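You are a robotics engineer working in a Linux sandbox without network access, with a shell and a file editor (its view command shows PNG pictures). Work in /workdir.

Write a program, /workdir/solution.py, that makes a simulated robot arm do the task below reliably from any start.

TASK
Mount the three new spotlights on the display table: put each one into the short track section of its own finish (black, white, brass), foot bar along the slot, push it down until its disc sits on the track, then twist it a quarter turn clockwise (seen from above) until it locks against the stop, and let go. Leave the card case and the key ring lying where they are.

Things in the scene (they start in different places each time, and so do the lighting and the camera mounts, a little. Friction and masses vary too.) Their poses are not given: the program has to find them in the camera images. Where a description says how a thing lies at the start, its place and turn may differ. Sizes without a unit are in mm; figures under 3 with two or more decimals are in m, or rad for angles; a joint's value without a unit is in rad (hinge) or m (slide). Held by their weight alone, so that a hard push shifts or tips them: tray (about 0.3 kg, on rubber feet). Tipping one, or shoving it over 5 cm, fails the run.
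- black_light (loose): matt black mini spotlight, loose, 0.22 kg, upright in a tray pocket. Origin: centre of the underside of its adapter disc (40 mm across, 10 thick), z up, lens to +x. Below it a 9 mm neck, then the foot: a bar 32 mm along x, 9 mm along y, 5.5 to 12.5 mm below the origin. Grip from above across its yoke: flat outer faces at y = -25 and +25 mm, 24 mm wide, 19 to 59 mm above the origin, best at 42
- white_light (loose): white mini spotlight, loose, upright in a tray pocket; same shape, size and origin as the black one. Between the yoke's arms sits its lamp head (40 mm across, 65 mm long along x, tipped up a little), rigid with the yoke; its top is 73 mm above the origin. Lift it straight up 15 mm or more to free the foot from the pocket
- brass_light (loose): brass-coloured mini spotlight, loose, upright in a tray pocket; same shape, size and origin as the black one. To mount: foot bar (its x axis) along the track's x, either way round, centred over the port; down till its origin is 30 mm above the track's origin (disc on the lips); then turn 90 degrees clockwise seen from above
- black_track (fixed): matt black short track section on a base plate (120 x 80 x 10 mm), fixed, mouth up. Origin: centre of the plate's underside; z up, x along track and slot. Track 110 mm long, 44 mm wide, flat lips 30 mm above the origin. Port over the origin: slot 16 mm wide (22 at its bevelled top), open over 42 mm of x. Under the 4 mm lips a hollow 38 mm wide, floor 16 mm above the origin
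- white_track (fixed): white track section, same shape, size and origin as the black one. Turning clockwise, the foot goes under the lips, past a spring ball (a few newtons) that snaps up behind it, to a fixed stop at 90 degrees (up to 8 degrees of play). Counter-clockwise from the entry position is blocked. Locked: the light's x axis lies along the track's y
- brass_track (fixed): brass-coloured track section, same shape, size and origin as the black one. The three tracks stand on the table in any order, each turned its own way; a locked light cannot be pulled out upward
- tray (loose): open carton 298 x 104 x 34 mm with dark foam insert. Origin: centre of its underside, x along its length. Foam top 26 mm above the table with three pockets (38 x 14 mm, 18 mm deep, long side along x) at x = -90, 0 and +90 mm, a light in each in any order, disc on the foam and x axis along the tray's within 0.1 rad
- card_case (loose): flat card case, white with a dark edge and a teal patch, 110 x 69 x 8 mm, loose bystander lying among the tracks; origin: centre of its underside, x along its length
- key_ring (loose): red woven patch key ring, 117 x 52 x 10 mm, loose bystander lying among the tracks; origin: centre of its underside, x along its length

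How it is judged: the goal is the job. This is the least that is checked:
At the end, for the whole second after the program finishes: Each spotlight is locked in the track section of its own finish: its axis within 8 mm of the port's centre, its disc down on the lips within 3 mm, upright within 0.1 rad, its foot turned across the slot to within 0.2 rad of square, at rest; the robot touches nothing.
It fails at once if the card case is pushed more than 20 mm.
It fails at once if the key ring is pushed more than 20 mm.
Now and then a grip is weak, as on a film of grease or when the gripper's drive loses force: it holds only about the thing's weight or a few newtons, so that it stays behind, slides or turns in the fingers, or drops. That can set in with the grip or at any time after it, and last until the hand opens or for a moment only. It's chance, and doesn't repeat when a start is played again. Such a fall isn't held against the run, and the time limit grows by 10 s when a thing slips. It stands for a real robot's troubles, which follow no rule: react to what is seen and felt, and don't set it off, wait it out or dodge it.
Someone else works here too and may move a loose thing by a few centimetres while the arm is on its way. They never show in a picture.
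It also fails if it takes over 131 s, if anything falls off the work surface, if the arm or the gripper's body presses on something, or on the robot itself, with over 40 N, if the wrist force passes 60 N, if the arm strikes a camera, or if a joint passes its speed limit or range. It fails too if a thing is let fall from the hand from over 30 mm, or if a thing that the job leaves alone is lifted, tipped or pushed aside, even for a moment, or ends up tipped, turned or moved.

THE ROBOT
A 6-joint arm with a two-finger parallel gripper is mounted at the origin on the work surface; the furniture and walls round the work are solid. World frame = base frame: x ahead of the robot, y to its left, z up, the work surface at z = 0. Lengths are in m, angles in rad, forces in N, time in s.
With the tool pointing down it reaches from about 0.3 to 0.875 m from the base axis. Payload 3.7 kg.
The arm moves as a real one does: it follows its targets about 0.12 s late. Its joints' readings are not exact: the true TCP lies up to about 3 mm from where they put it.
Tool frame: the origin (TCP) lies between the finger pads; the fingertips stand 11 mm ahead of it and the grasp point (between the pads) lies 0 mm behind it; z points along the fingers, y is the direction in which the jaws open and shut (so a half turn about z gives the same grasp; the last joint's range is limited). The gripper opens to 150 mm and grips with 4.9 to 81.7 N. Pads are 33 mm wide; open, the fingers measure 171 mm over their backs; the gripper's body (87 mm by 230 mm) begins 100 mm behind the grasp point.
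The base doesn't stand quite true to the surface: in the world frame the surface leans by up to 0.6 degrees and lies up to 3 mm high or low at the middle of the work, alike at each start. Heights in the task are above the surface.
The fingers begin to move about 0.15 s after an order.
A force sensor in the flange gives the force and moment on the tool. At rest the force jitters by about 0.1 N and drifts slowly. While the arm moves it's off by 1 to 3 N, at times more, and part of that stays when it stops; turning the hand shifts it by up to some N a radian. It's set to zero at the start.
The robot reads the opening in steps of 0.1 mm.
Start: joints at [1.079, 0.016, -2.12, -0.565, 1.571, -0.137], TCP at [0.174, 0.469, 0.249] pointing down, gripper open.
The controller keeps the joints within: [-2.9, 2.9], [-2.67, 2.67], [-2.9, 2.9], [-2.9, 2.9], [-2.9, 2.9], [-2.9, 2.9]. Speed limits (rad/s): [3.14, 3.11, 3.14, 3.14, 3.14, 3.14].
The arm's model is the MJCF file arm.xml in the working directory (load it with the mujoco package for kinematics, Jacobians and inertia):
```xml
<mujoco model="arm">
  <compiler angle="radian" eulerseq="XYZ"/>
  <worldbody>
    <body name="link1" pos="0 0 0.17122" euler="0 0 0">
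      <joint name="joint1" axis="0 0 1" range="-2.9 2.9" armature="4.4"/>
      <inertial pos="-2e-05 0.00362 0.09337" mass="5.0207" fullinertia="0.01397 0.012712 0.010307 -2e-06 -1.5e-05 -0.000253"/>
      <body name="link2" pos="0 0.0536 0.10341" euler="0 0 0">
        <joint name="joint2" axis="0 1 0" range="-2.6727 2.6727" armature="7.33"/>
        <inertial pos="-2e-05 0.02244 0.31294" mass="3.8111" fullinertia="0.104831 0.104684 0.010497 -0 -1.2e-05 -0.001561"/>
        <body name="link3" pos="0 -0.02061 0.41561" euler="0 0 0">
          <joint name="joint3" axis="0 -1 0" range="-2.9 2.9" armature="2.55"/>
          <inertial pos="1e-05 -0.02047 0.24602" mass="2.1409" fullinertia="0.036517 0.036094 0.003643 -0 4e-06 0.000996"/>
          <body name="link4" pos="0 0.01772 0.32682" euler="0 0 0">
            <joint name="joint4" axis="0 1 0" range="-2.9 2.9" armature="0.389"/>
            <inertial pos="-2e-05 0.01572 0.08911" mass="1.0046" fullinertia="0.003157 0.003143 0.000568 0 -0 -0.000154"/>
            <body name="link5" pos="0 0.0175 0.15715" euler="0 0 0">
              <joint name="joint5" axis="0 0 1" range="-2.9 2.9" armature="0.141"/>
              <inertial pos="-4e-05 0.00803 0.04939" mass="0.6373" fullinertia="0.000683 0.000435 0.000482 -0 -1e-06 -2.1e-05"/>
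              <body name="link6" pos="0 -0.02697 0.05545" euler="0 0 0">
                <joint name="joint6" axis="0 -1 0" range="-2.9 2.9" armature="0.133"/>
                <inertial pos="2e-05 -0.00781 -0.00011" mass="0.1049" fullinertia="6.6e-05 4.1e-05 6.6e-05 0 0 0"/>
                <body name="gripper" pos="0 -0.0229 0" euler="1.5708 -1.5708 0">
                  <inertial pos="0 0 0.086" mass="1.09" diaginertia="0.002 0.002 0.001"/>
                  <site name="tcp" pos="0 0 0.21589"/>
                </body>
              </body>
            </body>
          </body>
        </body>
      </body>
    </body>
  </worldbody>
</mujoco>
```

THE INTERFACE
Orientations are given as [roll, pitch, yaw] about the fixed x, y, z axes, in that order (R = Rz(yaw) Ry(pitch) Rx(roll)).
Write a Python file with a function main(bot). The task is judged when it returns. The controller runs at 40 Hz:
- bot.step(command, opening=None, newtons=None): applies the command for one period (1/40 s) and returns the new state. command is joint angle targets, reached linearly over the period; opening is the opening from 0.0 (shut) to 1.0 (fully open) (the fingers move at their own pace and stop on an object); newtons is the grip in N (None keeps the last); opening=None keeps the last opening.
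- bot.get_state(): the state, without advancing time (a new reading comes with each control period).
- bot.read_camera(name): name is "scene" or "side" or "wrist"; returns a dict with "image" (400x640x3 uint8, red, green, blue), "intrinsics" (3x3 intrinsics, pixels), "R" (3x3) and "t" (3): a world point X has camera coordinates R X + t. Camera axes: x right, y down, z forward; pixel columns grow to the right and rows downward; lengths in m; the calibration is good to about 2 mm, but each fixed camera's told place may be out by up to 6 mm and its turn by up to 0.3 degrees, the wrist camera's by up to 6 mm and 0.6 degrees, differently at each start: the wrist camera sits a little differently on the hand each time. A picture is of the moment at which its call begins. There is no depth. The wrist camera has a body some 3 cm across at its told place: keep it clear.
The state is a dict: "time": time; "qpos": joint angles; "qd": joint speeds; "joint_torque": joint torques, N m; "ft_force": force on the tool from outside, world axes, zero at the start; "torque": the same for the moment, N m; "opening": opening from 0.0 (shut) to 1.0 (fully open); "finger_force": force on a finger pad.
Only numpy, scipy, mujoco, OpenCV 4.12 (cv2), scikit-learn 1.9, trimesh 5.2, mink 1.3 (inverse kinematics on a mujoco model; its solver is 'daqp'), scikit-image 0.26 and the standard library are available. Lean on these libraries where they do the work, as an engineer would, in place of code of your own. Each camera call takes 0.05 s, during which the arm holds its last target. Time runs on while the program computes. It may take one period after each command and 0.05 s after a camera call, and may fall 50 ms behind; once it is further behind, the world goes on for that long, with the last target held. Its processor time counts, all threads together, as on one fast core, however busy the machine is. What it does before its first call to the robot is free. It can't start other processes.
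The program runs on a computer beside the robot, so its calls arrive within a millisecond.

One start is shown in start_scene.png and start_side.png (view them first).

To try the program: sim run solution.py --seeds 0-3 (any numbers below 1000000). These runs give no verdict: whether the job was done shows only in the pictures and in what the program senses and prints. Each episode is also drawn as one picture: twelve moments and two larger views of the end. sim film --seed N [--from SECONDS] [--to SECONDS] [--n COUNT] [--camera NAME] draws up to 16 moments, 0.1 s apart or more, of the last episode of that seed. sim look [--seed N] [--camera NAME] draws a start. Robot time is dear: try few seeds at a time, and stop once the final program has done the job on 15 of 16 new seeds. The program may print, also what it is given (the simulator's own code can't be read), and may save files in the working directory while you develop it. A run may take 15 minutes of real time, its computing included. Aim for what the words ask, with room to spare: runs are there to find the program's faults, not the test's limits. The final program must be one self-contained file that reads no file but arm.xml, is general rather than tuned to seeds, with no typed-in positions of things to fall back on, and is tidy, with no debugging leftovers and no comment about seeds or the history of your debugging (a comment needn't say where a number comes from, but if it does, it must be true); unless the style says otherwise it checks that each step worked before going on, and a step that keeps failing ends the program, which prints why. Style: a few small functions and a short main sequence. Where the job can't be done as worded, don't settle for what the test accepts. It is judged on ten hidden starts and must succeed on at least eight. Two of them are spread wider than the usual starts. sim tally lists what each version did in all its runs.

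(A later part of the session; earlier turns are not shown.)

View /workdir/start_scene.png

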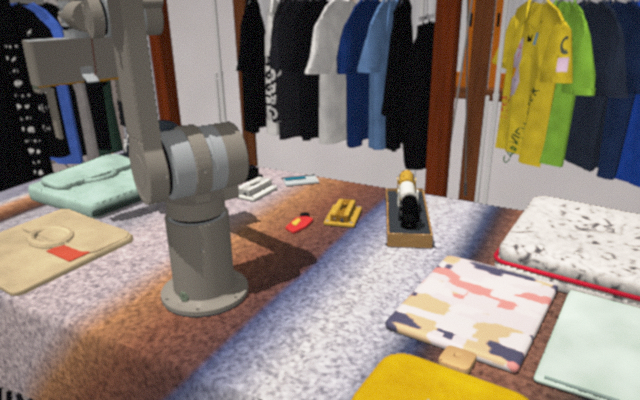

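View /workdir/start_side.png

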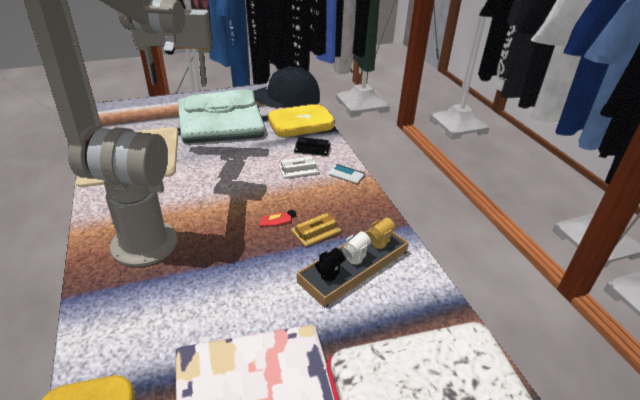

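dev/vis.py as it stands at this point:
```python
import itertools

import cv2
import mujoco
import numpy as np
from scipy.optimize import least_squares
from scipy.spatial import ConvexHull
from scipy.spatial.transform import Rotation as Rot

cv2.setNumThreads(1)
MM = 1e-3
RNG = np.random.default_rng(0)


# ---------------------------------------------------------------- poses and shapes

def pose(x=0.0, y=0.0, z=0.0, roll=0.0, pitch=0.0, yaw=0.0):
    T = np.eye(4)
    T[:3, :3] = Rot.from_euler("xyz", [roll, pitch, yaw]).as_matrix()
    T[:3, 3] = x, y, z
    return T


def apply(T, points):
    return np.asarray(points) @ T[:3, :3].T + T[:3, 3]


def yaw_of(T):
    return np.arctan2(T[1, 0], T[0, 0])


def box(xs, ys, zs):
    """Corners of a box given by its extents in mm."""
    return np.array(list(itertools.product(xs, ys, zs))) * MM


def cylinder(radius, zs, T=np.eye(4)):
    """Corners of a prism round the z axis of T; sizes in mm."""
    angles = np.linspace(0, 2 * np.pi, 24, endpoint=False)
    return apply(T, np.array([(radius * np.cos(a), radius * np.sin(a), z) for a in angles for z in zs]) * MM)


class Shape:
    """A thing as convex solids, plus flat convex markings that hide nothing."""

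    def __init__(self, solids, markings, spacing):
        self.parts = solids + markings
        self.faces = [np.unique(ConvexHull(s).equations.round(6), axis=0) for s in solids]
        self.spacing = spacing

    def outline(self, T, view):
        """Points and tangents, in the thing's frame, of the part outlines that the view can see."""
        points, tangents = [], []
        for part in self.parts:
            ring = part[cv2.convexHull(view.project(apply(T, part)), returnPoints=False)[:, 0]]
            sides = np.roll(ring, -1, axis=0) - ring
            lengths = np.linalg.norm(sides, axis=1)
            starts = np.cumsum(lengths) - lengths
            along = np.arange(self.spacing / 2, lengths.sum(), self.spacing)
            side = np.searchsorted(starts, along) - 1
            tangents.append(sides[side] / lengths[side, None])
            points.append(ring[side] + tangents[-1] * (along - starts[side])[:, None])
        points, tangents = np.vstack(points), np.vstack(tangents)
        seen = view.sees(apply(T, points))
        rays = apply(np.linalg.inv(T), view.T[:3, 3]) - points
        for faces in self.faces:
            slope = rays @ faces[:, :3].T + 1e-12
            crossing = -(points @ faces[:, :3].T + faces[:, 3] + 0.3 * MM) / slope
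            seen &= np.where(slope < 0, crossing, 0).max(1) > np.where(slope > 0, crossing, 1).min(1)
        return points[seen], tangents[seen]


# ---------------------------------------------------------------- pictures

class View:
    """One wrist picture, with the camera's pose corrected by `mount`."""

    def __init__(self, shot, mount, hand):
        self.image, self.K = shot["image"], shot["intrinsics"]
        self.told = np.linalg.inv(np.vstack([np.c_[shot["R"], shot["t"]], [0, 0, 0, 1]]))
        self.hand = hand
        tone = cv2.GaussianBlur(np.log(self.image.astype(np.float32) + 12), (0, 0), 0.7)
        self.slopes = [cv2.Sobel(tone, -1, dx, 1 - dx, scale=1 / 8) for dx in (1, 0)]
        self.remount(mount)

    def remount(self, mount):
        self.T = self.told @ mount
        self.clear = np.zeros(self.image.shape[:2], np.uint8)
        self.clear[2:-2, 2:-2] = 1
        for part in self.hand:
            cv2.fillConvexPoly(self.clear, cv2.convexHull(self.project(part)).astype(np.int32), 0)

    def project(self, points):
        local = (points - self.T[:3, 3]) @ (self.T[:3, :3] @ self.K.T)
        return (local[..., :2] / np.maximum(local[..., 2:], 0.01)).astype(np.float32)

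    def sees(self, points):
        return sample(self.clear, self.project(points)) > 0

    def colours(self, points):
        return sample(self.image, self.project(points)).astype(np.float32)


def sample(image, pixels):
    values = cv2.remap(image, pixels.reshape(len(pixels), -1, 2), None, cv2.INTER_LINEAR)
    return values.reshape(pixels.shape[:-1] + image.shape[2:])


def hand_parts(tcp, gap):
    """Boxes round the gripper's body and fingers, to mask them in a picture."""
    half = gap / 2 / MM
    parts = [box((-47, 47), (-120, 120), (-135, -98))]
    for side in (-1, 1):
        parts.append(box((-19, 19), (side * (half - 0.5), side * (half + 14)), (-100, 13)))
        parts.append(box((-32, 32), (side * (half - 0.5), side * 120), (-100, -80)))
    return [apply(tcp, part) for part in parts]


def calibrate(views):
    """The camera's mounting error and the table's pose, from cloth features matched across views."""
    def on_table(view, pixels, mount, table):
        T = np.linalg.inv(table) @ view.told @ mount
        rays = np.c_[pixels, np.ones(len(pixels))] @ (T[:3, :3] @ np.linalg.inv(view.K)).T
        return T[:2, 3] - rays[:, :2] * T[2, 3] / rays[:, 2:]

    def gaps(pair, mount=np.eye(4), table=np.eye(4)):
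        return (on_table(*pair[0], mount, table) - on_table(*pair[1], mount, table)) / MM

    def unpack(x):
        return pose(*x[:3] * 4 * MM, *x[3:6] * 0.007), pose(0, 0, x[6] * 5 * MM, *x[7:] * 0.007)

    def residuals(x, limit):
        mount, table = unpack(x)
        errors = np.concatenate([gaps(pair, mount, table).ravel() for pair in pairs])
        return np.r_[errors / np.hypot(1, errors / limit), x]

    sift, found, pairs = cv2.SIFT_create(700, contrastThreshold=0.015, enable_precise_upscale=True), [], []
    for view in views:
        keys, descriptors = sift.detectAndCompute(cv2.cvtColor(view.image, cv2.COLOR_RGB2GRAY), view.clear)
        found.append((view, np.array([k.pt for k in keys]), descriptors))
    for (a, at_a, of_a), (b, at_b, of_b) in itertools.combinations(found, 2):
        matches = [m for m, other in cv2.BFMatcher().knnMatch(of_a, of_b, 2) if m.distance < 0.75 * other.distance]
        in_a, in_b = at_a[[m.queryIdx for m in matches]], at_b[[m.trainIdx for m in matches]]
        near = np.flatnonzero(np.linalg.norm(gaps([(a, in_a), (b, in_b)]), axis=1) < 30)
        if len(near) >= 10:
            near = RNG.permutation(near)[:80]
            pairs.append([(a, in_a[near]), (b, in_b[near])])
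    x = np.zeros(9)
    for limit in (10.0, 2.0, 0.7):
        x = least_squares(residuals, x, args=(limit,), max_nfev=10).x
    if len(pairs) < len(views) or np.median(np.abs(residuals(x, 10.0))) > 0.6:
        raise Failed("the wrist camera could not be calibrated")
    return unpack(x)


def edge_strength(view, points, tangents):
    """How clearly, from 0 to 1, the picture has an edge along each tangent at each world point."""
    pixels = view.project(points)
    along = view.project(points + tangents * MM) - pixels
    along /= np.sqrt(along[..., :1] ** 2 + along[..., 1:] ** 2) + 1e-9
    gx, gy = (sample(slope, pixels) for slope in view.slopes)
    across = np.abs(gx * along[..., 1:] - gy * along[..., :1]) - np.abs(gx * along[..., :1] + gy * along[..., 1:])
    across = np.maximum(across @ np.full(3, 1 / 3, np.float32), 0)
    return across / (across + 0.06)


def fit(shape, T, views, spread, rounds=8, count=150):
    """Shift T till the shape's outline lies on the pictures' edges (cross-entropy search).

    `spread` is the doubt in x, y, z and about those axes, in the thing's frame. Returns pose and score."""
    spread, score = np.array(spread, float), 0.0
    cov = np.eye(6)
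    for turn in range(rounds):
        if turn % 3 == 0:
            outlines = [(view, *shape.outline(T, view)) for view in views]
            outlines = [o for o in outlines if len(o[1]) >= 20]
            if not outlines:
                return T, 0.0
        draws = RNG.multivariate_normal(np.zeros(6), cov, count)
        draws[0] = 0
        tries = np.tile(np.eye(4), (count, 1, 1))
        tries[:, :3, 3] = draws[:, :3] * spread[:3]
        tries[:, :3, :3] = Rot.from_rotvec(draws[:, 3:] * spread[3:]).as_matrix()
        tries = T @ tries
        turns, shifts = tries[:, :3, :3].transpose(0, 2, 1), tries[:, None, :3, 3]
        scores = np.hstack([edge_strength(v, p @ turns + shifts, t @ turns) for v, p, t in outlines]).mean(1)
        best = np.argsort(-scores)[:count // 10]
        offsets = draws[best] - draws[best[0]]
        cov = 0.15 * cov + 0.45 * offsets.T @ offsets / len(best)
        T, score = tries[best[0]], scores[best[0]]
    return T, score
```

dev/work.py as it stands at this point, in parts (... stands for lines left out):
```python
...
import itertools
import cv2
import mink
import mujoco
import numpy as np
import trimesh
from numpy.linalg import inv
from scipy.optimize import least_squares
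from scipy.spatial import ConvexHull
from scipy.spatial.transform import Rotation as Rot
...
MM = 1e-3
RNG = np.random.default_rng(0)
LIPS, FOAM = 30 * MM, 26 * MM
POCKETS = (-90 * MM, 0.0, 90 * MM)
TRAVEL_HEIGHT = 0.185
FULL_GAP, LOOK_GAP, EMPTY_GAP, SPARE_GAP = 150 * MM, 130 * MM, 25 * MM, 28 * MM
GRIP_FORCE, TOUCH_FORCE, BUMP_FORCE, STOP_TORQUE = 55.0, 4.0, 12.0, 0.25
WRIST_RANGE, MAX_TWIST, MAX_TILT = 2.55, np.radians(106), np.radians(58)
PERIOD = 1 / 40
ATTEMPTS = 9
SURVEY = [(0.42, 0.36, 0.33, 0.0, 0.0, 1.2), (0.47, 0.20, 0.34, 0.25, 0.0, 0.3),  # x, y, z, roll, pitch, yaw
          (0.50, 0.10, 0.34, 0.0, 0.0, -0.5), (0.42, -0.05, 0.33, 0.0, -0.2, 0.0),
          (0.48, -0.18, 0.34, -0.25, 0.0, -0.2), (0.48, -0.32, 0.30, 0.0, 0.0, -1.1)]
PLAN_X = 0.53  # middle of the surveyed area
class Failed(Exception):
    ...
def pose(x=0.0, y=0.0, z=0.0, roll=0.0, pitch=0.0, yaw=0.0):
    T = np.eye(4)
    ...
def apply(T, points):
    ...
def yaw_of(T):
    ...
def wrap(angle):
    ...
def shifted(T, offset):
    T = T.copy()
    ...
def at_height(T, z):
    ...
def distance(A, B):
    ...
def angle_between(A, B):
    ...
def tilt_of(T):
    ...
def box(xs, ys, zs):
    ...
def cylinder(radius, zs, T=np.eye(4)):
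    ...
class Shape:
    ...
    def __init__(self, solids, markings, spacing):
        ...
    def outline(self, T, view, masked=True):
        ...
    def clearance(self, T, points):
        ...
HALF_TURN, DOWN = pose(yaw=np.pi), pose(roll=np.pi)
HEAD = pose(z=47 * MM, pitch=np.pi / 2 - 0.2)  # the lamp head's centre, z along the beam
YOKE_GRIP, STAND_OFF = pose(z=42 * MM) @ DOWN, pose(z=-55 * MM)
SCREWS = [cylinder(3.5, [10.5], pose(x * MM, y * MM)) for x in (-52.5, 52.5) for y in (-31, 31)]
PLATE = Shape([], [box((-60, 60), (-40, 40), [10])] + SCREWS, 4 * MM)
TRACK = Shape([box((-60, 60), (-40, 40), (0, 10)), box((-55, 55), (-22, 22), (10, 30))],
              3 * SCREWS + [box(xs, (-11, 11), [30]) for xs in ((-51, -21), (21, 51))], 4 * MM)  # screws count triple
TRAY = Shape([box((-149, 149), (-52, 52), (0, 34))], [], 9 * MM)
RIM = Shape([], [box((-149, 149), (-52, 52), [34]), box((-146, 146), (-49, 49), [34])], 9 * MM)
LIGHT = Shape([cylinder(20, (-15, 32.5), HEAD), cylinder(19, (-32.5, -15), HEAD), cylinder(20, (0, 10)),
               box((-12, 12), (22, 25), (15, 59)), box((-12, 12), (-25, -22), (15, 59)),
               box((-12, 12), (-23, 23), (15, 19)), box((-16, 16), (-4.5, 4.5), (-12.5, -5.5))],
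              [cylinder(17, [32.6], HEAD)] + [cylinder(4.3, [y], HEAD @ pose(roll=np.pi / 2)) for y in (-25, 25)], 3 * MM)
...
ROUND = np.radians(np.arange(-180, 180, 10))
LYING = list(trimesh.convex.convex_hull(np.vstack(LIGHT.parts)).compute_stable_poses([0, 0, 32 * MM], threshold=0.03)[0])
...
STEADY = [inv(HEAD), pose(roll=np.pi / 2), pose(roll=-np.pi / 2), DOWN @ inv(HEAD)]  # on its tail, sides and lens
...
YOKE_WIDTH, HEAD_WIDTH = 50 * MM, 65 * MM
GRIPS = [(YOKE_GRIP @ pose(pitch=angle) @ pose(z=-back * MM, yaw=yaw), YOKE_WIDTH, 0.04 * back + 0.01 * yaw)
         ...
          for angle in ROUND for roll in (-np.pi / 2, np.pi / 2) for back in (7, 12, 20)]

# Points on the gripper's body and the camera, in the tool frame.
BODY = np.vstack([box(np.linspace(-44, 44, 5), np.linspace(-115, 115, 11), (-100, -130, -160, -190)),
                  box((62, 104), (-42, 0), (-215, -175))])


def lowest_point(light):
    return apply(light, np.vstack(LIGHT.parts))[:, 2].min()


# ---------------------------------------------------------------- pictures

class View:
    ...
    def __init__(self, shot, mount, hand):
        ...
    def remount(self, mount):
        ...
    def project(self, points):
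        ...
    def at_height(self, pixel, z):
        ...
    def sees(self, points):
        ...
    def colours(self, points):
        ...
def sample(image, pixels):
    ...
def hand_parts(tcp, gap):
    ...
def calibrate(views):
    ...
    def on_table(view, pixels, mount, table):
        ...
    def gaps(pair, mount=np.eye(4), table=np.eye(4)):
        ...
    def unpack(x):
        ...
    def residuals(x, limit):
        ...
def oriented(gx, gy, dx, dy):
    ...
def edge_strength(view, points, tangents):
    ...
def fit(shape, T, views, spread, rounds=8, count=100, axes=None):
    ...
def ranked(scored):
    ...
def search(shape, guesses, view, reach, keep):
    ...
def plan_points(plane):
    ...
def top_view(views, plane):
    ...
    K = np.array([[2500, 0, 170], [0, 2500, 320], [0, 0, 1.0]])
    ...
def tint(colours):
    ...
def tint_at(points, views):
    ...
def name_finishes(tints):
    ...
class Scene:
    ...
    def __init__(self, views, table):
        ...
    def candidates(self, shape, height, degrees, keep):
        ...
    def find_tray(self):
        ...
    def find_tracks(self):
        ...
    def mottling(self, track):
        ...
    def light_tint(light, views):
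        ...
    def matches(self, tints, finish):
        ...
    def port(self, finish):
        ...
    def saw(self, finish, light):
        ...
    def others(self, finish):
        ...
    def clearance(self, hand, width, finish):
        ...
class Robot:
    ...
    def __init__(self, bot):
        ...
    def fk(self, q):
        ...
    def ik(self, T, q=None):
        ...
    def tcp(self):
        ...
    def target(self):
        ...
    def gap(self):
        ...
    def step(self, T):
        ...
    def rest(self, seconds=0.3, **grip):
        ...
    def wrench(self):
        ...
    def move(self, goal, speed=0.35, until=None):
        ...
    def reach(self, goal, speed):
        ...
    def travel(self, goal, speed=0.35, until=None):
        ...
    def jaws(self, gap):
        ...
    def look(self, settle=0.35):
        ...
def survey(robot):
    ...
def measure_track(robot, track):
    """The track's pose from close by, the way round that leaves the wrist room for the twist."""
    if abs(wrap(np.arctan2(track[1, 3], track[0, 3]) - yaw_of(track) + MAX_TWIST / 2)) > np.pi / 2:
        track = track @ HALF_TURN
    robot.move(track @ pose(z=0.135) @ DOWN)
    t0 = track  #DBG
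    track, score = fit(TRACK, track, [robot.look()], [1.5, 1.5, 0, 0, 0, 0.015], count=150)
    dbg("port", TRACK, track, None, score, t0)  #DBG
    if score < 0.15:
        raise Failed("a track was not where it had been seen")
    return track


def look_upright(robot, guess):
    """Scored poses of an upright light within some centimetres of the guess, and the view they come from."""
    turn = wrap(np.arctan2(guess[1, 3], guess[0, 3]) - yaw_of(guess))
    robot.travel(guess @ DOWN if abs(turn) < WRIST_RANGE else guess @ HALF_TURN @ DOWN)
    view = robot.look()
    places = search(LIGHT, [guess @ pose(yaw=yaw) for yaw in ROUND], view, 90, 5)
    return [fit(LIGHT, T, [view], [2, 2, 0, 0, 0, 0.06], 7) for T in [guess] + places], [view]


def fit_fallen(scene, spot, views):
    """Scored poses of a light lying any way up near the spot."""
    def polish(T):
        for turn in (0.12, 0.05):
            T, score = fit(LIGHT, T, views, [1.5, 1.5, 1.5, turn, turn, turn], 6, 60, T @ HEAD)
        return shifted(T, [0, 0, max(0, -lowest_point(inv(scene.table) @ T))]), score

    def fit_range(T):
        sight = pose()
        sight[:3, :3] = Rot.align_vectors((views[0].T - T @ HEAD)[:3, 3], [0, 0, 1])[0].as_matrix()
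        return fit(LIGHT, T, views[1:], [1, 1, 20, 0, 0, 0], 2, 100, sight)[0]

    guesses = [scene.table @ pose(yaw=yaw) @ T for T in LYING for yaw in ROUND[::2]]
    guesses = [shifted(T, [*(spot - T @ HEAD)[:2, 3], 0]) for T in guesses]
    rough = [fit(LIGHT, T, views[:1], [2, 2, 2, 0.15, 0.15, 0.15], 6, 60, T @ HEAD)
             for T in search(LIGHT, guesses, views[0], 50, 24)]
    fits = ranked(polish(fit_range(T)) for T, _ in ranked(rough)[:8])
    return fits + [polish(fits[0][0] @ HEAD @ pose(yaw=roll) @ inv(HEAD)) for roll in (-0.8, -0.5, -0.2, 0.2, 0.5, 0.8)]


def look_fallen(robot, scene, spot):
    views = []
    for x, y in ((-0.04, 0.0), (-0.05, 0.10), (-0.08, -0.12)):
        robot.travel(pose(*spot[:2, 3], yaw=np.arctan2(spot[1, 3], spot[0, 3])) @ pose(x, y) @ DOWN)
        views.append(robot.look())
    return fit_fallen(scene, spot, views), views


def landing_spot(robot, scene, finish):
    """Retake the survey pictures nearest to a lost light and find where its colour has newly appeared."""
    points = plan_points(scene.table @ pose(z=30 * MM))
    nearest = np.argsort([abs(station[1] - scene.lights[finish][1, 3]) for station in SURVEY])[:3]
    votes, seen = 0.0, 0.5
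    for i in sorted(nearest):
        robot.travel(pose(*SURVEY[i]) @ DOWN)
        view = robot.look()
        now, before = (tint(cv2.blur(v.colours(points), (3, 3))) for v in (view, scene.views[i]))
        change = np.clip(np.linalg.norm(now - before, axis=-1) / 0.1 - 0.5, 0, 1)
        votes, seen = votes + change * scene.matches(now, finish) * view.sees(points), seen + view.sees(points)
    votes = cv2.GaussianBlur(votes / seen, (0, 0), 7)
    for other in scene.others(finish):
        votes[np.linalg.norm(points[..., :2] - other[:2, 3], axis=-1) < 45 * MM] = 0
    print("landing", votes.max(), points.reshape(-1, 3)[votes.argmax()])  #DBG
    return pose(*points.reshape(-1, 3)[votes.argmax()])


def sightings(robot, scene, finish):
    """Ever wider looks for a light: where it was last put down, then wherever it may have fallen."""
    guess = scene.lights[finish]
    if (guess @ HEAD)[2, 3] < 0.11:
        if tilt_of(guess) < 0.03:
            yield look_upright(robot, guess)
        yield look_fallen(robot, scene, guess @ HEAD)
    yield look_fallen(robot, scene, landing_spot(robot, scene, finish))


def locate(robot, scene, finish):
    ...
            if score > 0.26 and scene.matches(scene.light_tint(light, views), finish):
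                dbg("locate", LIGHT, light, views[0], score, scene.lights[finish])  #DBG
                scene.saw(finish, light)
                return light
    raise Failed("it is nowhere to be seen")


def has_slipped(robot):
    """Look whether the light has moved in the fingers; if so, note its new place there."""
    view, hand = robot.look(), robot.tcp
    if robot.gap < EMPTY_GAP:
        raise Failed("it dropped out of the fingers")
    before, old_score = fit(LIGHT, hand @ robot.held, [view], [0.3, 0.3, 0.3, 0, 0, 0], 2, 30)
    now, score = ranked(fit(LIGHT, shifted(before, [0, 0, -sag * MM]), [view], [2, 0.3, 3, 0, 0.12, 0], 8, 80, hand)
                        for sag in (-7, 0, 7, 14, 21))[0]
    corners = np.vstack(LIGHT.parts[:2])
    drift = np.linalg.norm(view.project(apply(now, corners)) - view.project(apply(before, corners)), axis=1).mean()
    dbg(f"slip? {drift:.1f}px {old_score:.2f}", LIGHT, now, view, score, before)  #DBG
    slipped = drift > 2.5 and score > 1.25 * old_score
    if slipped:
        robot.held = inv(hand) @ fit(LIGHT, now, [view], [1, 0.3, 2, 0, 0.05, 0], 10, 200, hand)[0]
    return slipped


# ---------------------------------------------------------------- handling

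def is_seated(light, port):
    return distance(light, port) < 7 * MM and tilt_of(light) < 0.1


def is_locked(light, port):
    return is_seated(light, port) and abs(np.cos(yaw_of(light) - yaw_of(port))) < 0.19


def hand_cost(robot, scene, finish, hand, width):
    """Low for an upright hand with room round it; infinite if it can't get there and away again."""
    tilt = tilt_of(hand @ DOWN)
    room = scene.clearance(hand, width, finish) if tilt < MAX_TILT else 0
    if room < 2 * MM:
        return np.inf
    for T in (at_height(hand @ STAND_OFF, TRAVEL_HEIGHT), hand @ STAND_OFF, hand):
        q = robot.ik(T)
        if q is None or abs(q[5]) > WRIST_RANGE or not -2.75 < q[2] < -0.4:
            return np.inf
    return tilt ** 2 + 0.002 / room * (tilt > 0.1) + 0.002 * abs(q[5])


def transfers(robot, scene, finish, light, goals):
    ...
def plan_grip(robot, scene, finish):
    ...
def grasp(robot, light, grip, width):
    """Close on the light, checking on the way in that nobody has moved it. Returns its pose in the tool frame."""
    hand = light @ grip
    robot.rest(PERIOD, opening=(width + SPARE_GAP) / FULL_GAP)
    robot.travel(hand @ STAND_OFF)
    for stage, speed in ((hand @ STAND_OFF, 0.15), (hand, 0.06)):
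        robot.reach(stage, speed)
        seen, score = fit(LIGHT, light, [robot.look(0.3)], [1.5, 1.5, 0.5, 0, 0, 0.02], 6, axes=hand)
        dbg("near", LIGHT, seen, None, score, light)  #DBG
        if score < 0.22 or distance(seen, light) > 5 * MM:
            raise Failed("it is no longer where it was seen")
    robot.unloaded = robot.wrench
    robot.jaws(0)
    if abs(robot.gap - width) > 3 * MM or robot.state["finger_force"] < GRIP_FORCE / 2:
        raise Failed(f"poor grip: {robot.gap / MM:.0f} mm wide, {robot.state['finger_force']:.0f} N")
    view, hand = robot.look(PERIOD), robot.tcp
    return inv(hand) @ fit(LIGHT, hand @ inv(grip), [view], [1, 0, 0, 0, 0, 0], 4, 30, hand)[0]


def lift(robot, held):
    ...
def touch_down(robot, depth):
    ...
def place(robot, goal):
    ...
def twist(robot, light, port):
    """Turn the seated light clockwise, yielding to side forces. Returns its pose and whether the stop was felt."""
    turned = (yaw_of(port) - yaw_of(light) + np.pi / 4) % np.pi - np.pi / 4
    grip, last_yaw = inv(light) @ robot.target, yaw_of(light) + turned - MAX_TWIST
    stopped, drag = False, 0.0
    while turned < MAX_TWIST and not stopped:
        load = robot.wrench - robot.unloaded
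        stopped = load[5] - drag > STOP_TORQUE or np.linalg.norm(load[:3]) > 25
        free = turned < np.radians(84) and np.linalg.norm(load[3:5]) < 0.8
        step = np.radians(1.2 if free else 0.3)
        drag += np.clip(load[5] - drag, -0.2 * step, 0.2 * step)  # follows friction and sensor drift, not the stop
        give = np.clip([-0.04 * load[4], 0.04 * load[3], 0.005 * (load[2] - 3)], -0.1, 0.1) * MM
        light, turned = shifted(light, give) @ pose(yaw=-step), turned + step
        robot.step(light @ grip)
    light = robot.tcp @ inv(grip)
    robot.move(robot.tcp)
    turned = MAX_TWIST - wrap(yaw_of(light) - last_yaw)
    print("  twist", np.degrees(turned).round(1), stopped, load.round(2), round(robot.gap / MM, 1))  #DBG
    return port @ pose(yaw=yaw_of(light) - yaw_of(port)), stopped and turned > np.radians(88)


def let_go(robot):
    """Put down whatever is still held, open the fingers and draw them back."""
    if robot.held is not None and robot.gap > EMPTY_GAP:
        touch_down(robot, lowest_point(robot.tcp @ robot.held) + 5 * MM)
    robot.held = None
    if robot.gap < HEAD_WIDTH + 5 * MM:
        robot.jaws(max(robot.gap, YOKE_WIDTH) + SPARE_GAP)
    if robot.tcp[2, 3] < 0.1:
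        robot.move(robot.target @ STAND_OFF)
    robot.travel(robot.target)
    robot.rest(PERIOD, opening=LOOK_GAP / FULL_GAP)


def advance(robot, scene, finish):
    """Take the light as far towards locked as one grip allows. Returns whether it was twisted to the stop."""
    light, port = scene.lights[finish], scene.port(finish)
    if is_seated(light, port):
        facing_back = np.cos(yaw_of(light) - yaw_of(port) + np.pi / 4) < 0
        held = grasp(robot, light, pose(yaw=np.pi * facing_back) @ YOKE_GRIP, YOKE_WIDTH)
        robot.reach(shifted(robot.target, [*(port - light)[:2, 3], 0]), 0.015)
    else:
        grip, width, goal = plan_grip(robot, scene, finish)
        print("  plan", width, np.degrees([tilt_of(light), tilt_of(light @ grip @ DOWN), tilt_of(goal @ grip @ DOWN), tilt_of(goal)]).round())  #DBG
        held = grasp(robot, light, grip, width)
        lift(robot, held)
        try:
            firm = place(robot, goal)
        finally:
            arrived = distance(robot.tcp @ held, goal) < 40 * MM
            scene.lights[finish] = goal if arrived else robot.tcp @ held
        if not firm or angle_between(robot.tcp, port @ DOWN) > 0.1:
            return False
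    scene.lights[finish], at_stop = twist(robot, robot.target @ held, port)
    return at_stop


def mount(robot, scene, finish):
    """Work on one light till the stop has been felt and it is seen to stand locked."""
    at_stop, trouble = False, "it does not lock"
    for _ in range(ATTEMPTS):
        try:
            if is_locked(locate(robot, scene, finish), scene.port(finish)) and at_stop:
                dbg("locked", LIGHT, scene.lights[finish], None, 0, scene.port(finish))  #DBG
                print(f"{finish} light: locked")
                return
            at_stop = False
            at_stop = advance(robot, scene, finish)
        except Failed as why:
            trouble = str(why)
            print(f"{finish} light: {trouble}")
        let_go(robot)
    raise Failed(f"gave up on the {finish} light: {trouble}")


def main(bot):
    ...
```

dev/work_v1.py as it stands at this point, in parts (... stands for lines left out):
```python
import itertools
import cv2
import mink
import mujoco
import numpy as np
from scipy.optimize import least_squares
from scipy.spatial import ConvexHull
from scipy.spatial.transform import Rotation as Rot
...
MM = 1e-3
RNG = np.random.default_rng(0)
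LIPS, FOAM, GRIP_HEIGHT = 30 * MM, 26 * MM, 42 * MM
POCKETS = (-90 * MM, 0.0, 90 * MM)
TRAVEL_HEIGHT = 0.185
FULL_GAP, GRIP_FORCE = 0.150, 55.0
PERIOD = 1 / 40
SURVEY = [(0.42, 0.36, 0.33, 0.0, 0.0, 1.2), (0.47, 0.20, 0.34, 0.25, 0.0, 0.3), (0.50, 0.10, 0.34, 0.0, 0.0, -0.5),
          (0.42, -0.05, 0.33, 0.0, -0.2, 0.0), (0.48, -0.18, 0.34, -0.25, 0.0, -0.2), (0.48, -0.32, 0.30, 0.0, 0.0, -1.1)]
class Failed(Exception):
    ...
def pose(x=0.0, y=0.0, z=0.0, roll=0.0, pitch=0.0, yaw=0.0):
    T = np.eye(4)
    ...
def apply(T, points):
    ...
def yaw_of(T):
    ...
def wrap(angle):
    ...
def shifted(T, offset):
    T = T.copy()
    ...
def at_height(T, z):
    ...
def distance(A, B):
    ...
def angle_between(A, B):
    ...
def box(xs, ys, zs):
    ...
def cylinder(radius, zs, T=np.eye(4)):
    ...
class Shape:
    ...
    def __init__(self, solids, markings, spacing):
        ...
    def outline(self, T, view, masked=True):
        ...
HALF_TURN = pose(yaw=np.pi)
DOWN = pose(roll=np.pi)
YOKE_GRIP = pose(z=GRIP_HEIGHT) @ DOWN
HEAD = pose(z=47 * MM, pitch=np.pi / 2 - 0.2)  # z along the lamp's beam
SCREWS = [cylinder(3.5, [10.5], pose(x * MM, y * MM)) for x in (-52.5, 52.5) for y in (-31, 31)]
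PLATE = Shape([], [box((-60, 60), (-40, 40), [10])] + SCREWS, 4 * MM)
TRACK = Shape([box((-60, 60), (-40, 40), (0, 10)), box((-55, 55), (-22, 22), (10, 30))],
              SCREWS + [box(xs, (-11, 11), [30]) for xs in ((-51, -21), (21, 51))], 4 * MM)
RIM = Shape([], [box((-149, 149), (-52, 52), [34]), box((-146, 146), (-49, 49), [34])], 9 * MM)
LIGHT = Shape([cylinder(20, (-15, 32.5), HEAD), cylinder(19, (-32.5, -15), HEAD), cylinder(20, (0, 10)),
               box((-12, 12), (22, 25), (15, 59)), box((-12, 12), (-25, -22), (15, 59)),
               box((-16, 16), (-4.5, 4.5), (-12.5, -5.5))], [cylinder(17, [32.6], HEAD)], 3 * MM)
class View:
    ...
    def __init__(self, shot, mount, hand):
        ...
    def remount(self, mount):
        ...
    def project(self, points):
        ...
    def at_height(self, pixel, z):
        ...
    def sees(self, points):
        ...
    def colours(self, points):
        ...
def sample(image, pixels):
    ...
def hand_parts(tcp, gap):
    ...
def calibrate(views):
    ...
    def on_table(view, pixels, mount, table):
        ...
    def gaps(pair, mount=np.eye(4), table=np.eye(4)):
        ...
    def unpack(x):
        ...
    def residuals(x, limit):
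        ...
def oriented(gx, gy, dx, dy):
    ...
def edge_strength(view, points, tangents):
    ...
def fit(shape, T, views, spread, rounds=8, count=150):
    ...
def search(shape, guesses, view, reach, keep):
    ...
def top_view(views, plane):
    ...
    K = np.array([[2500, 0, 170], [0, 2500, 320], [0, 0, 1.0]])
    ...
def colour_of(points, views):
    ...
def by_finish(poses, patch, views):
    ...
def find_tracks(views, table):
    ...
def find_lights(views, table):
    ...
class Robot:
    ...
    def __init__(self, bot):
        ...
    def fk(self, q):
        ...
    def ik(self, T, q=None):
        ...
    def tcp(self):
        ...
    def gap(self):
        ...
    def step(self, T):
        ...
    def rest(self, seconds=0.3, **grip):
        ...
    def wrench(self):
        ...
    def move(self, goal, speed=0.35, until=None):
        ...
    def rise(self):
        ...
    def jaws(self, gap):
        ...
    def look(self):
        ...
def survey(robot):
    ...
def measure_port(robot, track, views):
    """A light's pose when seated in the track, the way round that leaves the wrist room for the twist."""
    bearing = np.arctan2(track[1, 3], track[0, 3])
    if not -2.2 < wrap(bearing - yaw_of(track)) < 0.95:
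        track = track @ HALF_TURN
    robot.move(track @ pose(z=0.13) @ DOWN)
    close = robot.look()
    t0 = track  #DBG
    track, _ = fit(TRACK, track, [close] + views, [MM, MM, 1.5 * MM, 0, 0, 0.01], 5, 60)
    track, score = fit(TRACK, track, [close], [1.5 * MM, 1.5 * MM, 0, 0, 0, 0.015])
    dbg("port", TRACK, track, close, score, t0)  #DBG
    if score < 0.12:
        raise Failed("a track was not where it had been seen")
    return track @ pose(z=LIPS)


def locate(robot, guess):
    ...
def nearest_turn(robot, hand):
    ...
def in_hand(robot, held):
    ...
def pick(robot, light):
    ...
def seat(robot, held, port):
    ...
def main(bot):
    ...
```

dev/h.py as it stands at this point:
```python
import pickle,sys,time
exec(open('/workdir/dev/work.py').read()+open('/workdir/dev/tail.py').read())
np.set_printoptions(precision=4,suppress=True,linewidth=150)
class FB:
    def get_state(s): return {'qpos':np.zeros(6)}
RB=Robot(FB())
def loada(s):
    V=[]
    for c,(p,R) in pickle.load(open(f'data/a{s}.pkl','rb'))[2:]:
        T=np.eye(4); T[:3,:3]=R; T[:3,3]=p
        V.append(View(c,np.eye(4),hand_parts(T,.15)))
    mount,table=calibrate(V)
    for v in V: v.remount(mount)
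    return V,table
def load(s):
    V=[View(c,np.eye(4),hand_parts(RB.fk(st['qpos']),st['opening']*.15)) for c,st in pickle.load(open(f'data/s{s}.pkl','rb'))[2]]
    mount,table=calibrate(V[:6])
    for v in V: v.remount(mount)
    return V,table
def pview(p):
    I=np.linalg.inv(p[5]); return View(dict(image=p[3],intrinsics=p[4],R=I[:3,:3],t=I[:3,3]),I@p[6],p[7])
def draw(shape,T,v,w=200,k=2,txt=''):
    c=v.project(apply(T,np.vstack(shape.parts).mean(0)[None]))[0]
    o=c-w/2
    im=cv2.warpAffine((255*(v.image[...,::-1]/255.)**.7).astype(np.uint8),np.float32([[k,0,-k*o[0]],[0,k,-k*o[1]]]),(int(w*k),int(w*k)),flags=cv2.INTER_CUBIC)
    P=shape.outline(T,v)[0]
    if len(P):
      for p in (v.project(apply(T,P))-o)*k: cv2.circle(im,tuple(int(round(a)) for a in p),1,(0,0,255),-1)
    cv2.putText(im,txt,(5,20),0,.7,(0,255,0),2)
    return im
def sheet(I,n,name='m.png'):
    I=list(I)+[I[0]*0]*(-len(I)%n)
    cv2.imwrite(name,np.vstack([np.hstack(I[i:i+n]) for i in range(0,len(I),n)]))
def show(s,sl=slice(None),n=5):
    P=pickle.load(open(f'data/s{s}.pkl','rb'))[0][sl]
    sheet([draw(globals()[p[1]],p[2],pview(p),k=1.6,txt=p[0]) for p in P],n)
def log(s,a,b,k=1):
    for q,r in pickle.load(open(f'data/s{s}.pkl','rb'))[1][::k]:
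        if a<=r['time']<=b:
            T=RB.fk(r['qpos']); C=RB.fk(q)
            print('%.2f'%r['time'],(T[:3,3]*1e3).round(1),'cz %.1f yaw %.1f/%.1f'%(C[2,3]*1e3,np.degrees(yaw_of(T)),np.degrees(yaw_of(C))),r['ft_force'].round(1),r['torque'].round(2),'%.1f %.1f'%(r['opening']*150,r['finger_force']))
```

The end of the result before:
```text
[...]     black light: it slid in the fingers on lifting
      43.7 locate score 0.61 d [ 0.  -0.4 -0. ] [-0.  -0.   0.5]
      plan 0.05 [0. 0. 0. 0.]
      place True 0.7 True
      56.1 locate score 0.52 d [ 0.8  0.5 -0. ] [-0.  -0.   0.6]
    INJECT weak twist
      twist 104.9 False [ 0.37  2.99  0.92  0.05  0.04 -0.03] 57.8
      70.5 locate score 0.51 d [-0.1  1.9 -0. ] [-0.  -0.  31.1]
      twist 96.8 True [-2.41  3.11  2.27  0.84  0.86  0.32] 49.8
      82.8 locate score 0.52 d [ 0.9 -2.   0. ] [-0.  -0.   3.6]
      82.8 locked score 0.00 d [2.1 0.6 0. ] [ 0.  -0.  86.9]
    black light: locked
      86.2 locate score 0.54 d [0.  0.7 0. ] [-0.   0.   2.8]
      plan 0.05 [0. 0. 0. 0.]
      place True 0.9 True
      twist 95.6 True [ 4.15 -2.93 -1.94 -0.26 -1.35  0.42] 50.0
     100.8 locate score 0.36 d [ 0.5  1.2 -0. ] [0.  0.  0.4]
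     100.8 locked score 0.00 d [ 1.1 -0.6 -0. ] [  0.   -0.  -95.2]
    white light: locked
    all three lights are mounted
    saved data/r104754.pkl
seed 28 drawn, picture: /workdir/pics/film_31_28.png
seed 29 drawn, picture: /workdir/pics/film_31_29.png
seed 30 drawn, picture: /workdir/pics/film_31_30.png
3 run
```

```bash
cd /workdir; grep -n "fits\|track \|tray " dev/out.txt | sed -n 12,45p; dev/py "
P=pickle.load(open('data/s29.pkl','rb'))[0]
I=[draw(LIGHT,p[2],pview(p),330,1.5,p[0]) for p in P[9:15]]
P=pickle.load(open('data/s27.pkl','rb'))[0]
I+=[draw(LIGHT,p[2],pview(p),165,3,p[0]) for p in P[13:16]]
sheet(I,3)
V,tb=load(30); sc=Scene(V[:6],tb); P=pickle.load(open('data/s30.pkl','rb'))[0]
for p in P[:3]:
  h=p[2]@pose(z=LIPS)@YOKE_GRIP; print(RB.ik(h),[hand_cost(RB,sc,'black',x,.05) for x in (h,h@HALF_TURN)])
"
```

View /workdir/m.png

```text
53:      fits [0.66, 0.66, 0.48, 0.42, 0.36, 0.36]
63:      fits [0.57, 0.57, 0.32, 0.31, 0.29, 0.28]
72:    tray [ 0.513 -0.194 -0.003] 0.17 0.611
73:    track [0.635 0.065] -0.22 0.597
74:    track [0.456 0.054] -0.28 0.403
75:    track [0.561 0.305] 0.57 0.341
76:    track [ 0.402 -0.475] -0.05 0.181
82:      fits [0.55, 0.55, 0.41, 0.32, 0.24, 0.21]
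93:      fits [0.32, 0.29, 0.29, 0.28, 0.23, 0.21]
99:      fits [0.44, 0.37, 0.34, 0.31, 0.31, 0.24]
104:      fits [0.35, 0.35, 0.34, 0.31, 0.3, 0.17]
108:      fits [0.35, 0.33, 0.31, 0.28, 0.25, 0.21]
113:      fits [0.4, 0.38, 0.33, 0.33, 0.32, 0.31]
118:      fits [0.34, 0.33, 0.32, 0.31, 0.31, 0.19]
123:      fits [0.35, 0.32, 0.28, 0.27, 0.22, 0.1]
128:      fits [0.29, 0.24, 0.23, 0.21, 0.2, 0.15]
138:    tray [ 0.443 -0.237 -0.003] 0.52 0.633
139:    track [0.499 0.118] -0.42 0.575
140:    track [ 0.562 -0.036] -0.08 0.467
141:    track [0.49  0.324] -0.32 0.401
142:    track [ 0.4   -0.483] -0.09 0.221
143:    track [0.581 0.067] 1.4 0.185
144:    track [0.47  0.043] -0.35 0.153
150:      fits [0.57, 0.57, 0.57, 0.45, 0.4, 0.27]
161:      fits [0.46, 0.46, 0.32, 0.28, 0.27, 0.24]
165:      fits [0.63, 0.63, 0.45, 0.34, 0.31, 0.29]
172:      fits [0.61, 0.61, 0.48, 0.37, 0.33, 0.26]
181:      fits [0.52, 0.52, 0.44, 0.42, 0.38, 0.37]
187:      fits [0.51, 0.32, 0.31, 0.3, 0.29, 0.29]
192:      fits [0.52, 0.52, 0.38, 0.33, 0.29, 0.28]
196:      fits [0.54, 0.54, 0.41, 0.34, 0.33, 0.25]
206:      fits [0.36, 0.36, 0.26, 0.26, 0.24, 0.24]
tray [ 0.443 -0.237 -0.003] 0.52 0.633
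track [0.499 0.118] -0.42 0.575
track [ 0.562 -0.036] -0.08 0.467
track [0.49  0.324] -0.32 0.401
track [ 0.4   -0.483] -0.09 0.221
track [0.581 0.067] 1.4 0.185
track [0.47  0.043] -0.35 0.153
tints [[3.4600000381469727, -0.09000000357627869], [5.400000095367432, 0.019999999552965164], [4.940000057220459, 1.3899999856948853]]
tints [[3.2300000190734863, 0.0], [5.179999828338623, 0.019999999552965164], [4.849999904632568, 1.3600000143051147]]
[ 0.4668  0.5655 -2.1098 -1.1105  1.5705 -2.3526] [np.float64(0.004741543606559321), np.float64(0.001614260149809089)]
[ 0.0961  0.478  -2.3411 -1.2539  1.5727 -2.6279] [inf, np.float64(0.0010636015959031289)]
[-0.1874  0.5325 -2.1923 -1.159   1.5742 -0.1081] [np.float64(0.00025254273314945935), inf]
```

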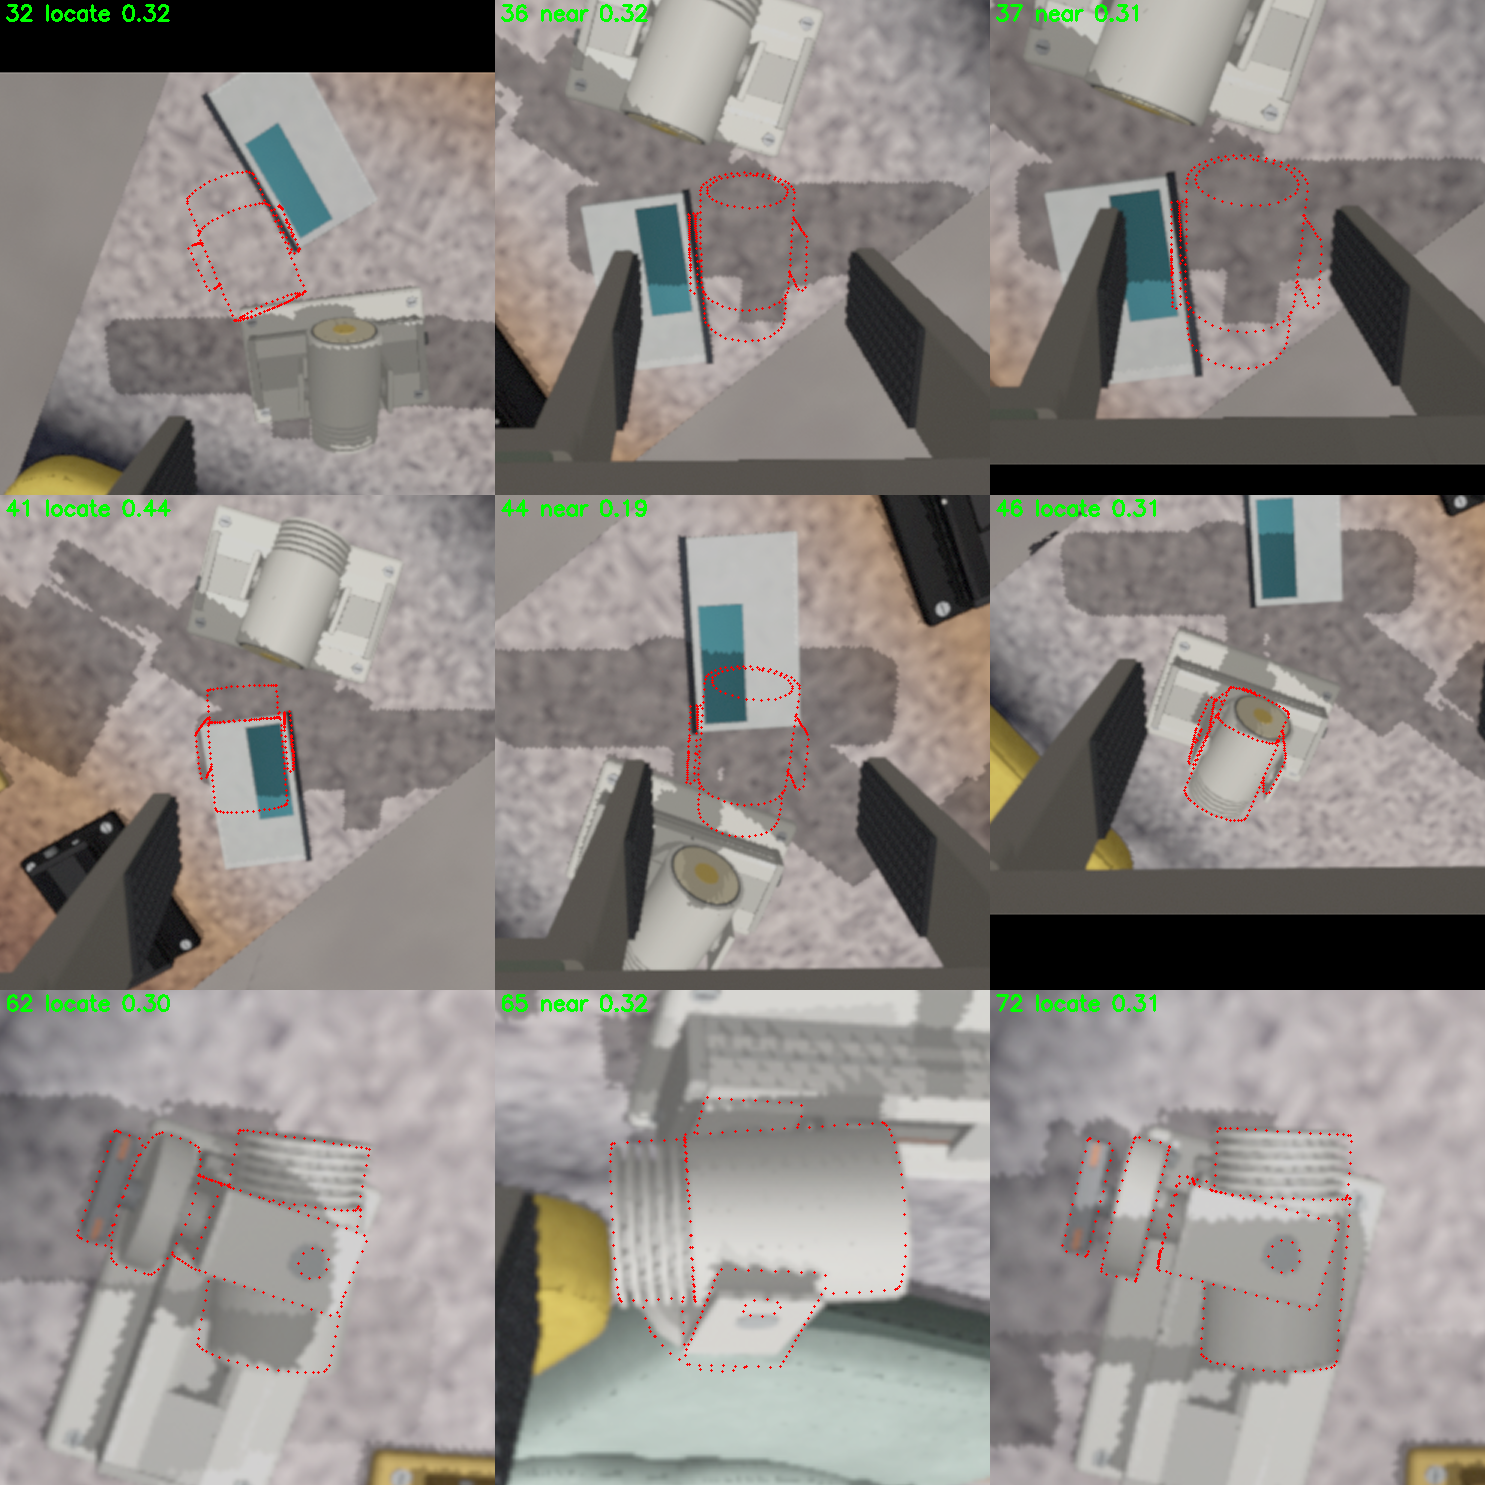

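```bash
cd /workdir; python - <<'E'
exec(open('dev/ed.py').read())
rep('''        for faces in self.faces:
            slope''','''        seen &= np.abs((rays * tangents).sum(1)) < 0.87 * np.linalg.norm(rays, axis=1)  # not seen end-on
        for faces in self.faces:
            slope''')
between("    if abs(wrap(np.arctan2(track","    t0 = track",'''    above = pose(z=0.135) @ DOWN
    track = min(track, track @ HALF_TURN, key=lambda T: abs(robot.wrist_angle(T @ above) + MAX_TWIST / 2))
    robot.move(track @ above)
''')
rep('''    @property
    def tcp(''','''    def wrist_angle(self, T):
        q = self.ik(T)
        return np.inf if q is None else q[5]

    @property
    def tcp(''')
between("def look_upright(","def fit_fallen",'''def look_down(robot, light):
    """A picture from above an upright light, from its lens side if the wrist allows."""
    hand = at_height(light @ DOWN, TRAVEL_HEIGHT)
    robot.travel(hand if abs(robot.wrist_angle(hand)) < WRIST_RANGE else hand @ HALF_TURN)
    return [robot.look()]


def look_round(robot, spot):
    views = []
    for x, y in ((-0.04, 0.0), (-0.05, 0.10), (-0.08, -0.12)):
        robot.travel(pose(*spot[:2, 3], yaw=np.arctan2(spot[1, 3], spot[0, 3])) @ pose(x, y) @ DOWN)
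        views.append(robot.look())
    return views


def fit_in_tray(guess, views):
    """Scored poses of a light in the tray, which may have been moved by some centimetres."""
    guesses = [guess @ pose(yaw=yaw) for yaw in ROUND if abs(np.sin(yaw)) < 0.6]
    fits = [fit(LIGHT, T, views, [2, 2, 0, 0, 0, 0.06], 7) for T in [guess] + search(LIGHT, guesses, views[0], 90, 5)]
    return [(T, score - 0.5 * distance(T, guess)) for T, score in fits]


def fit_in_port(guess, port, views):
    """Scored poses of a light in its port, turned anywhere from not at all to fully."""
    entry = port if twist_of(guess, port) < 0.75 * np.pi else port @ HALF_TURN
    fits = [fit(LIGHT, entry @ pose(yaw=-turn), views, [2, 2, 0, 0, 0, 0.06], 7) for turn in np.linspace(0, 1.67, 9)]
    return [(T, score) for T, score in fits if is_seated(T, port)]


''')
rep("def fit_fallen(scene, spot, views):","def fit_fallen(scene, guess, views):")
rep("near the spot.","near the guess.")
rep("[*(spot - T @ HEAD)[:2, 3], 0]","[*((guess - T) @ HEAD)[:2, 3], 0]")
rep("fits = ranked(polish(fit_range(T)) for T, _ in ranked(rough)[:8])","fits = ranked([polish(guess)] + [polish(fit_range(T)) for T, _ in ranked(rough)[:8]])")
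between("def look_fallen(","def landing_spot","")
rep("    return pose(*points.reshape(-1, 3)[votes.argmax()])","    return pose(*points.reshape(-1, 3)[votes.argmax(), :2])")
between("def sightings(","def has_slipped",'''def sightings(robot, scene, finish, thorough):
    """Ever wider looks for a light, each as (scored poses, views, score needed)."""
    guess, port = scene.lights[finish], scene.port(finish)
    if is_seated(guess, port) and not thorough:
        views = look_down(robot, guess)
        yield fit_in_port(guess, port, views), views, 0.18
    elif scene.in_tray(guess) and not thorough:
        views = look_down(robot, guess)
        yield fit_in_tray(guess, views), views, 0.33
    if (guess @ HEAD)[2, 3] < 0.11:
        views = look_round(robot, guess @ HEAD)
        yield fit_fallen(scene, guess, views), views, 0.27
    guess = landing_spot(robot, scene, finish)
    views = look_round(robot, guess)
    yield fit_fallen(scene, guess, views), views, 0.24


def locate(robot, scene, finish, thorough):
    for fits, views, needed in sightings(robot, scene, finish, thorough):
        print("  fits", [round(float(f[1]), 2) for f in ranked(fits)])  #DBG
        for light, score in ranked(fits):
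            if score > needed and scene.matches(scene.light_tint(light, views), finish):
                dbg("locate", LIGHT, light, views[0], score, scene.lights[finish])  #DBG
                scene.saw(finish, light)
                return light
    raise Failed("it is nowhere to be seen")


''')
between("def is_seated(","def hand_cost","")
rep('''def lowest_point(''','''def twist_of(light, port):
    """How far clockwise the light is turned from the port's x axis, from -45 to 315 degrees."""
    return (yaw_of(port) - yaw_of(light) + np.pi / 4) % (2 * np.pi) - np.pi / 4


def is_seated(light, port):
    return distance(light, port) < 7 * MM and tilt_of(light) < 0.1


def is_locked(light, port):
    return is_seated(light, port) and abs(np.cos(twist_of(light, port))) < 0.19


def lowest_point(''')
rep("facing_back = np.cos(yaw_of(light) - yaw_of(port) + np.pi / 4) < 0","facing_back = twist_of(light, port) > 0.75 * np.pi")
between("    turned = (yaw_of(port)","    stopped, drag",'''    entry = port if twist_of(light, port) < 0.75 * np.pi else port @ HALF_TURN
    turned, grip = twist_of(light, entry), inv(light) @ robot.target
''')
between("    light = robot.tcp @ inv(grip)\n    robot.move","def let_go",'''    turned = twist_of(robot.tcp @ inv(grip), entry)
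    robot.move(robot.tcp)
    print("  twist", np.degrees(turned).round(1), stopped, load.round(2), round(robot.gap / MM, 1))  #DBG
    return entry @ pose(yaw=-turned), stopped and turned > np.radians(88)


''')
rep("entry = port if twist_of(light, port) < 0.75 * np.pi else port @ HALF_TURN","entry = entry_of(light, port)")
rep("entry = port if twist_of(guess, port) < 0.75 * np.pi else port @ HALF_TURN","entry = entry_of(guess, port)")
between("def twist_of(","def is_seated",'''def twist_of(light, port):
    """How far clockwise the light is turned from the port's x axis."""
    return wrap(yaw_of(port) - yaw_of(light))


def entry_of(light, port):
    """The port, the way round in which the light went in."""
    return port if np.cos(twist_of(light, port) - np.pi / 4) > 0 else port @ HALF_TURN


''')
between("        facing_back =","        robot.reach(shifted(robot.target, [*(port",'''        held = grasp(robot, light, inv(entry_of(light, port)) @ port @ YOKE_GRIP, YOKE_WIDTH)
''')
between("    def saw(","            offset =",'''    def in_tray(self, light):
        return tilt_of(light) < 0.06 and abs((inv(self.table) @ light)[2, 3] - FOAM) < 5 * MM \\
            and TRAY.clearance(self.tray, [light[:3, 3]]) < 30 * MM

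    def saw(self, finish, light):
        """Note a light's pose. If it has moved but still stands in the tray, the tray and its load moved with it."""
        packed = [name for name, T in self.lights.items() if self.in_tray(T) and not is_seated(T, self.port(name))]
        if finish in packed and self.in_tray(light):
''')
rep("distance(seen, light) > 5 * MM","distance(seen, light) > 7 * MM")
rep("if score < 0.22 or","if score < 0.18 or")
rep('''at_stop, trouble = False, "it does not lock"''','''at_stop, trouble, failures_in_a_row = False, "it does not lock", 0''')
rep("locate(robot, scene, finish), scene.port(finish))","locate(robot, scene, finish, failures_in_a_row >= 2), scene.port(finish))")
rep('''            at_stop = advance(robot, scene, finish)
''','''            at_stop, failures_in_a_row = advance(robot, scene, finish), 0
''')
rep("trouble = str(why)","trouble, failures_in_a_row = str(why), failures_in_a_row + 1")
save()
E
cat > dev/t5.py <<'E'
from h import *
import io,contextlib
A=[];B=[];N=[];M=[]
for s in range(20,31):
    V,tb=load(s)
    with contextlib.redirect_stdout(io.StringIO()): sc=Scene(V[:6],tb)
    P=pickle.load(open(f'data/s{s}.pkl','rb'))[0]
    ports=[p[2]@pose(z=LIPS) for p in P[:3]]
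    if s==29: P=P[:10]; P[9]=(P[9][0],0,ports[0]@pose(yaw=-1.67))+P[9][3:]
    for p in P[3:]:
        T=p[2]
        if 'near' in p[0] and tilt_of(T)<.02:
            v=pview(p); N.append(fit(LIGHT,T,[v],[1.5,1.5,.5,0,0,.02],6)[1])
            if sc.in_tray(T):
              for a in RNG.uniform(0,7,3):
                G=shifted(T,RNG.uniform(.015,.04)*np.array([np.cos(a),np.sin(a),0])); S,c=fit(LIGHT,G,[v],[1.5,1.5,.5,0,0,.02],6)
                M.append((c,N[-1],distance(S,G)))
        if 'locate' not in p[0] or tilt_of(T)>.02: continue
        v=[pview(p)]; port=[q for q in ports if is_seated(T,q)]
        if port:
            f=min(sc.tracks,key=lambda f:distance(sc.tracks[f],T))
            F=ranked(fit_in_port(T,port[0],v)); A.append((s,F[0][1],max([c for U,c in F if angle_between(U,F[0][0])>.15]+[0]),np.degrees(angle_between(F[0][0],T)),sc.matches(sc.light_tint(F[0][0],v),f)))
        elif sc.in_tray(T):
            f=min(sc.lights,key=lambda f:distance(sc.lights[f],T))
            F=[x for x in ranked(fit_in_tray(T,v)) if sc.matches(sc.light_tint(x[0],v),f)]; B.append((s,F[0][1],max([c for U,c in F if angle_between(U,T)>.2 or distance(U,T)>.005]+[0]),distance(F[0][0],T)*1e3))
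np.set_printoptions(precision=2)
print(np.array(sorted(A,key=lambda a:a[1]-a[2]))[:8],np.max(A,0),np.min(A,0)); print(np.array(sorted(B,key=lambda a:a[1]-a[2]))[:5],np.max(B,0),np.min(B,0)); print(min(N)); M=np.array(M); print(np.percentile(M*[1,1,1e3],[0,25,50,75,95,100],axis=0))
E
OMP_NUM_THREADS=1 python dev/t5.py
```

```text
[[28.    0.38  0.31  0.13  1.  ]
 [25.    0.39  0.31  1.76  1.  ]
 [28.    0.38  0.29  1.34  1.  ]
 [23.    0.38  0.29  0.9   1.  ]
 [27.    0.38  0.29  1.18  1.  ]
 [22.    0.41  0.31  1.84  1.  ]
 [21.    0.38  0.29  0.07  1.  ]
 [30.    0.36  0.25  1.55  1.  ]] [30.    0.68  0.44  2.97  1.  ] [20.    0.31  0.18  0.01  1.  ]
[[21.    0.53  0.42  0.36]
 [21.    0.53  0.41  0.28]
 [24.    0.63  0.51  0.25]
 [24.    0.54  0.41  0.25]
 [30.    0.54  0.42  0.19]] [30.    0.66  0.51  0.7 ] [20.    0.51  0.32  0.01]
0.368391
[[ 0.04  0.5   0.82]
 [ 0.13  0.55  3.38]
 [ 0.17  0.59  4.96]
 [ 0.22  0.67  7.4 ]
 [ 0.32  0.7  12.59]
 [ 0.41  0.71 30.67]]
```

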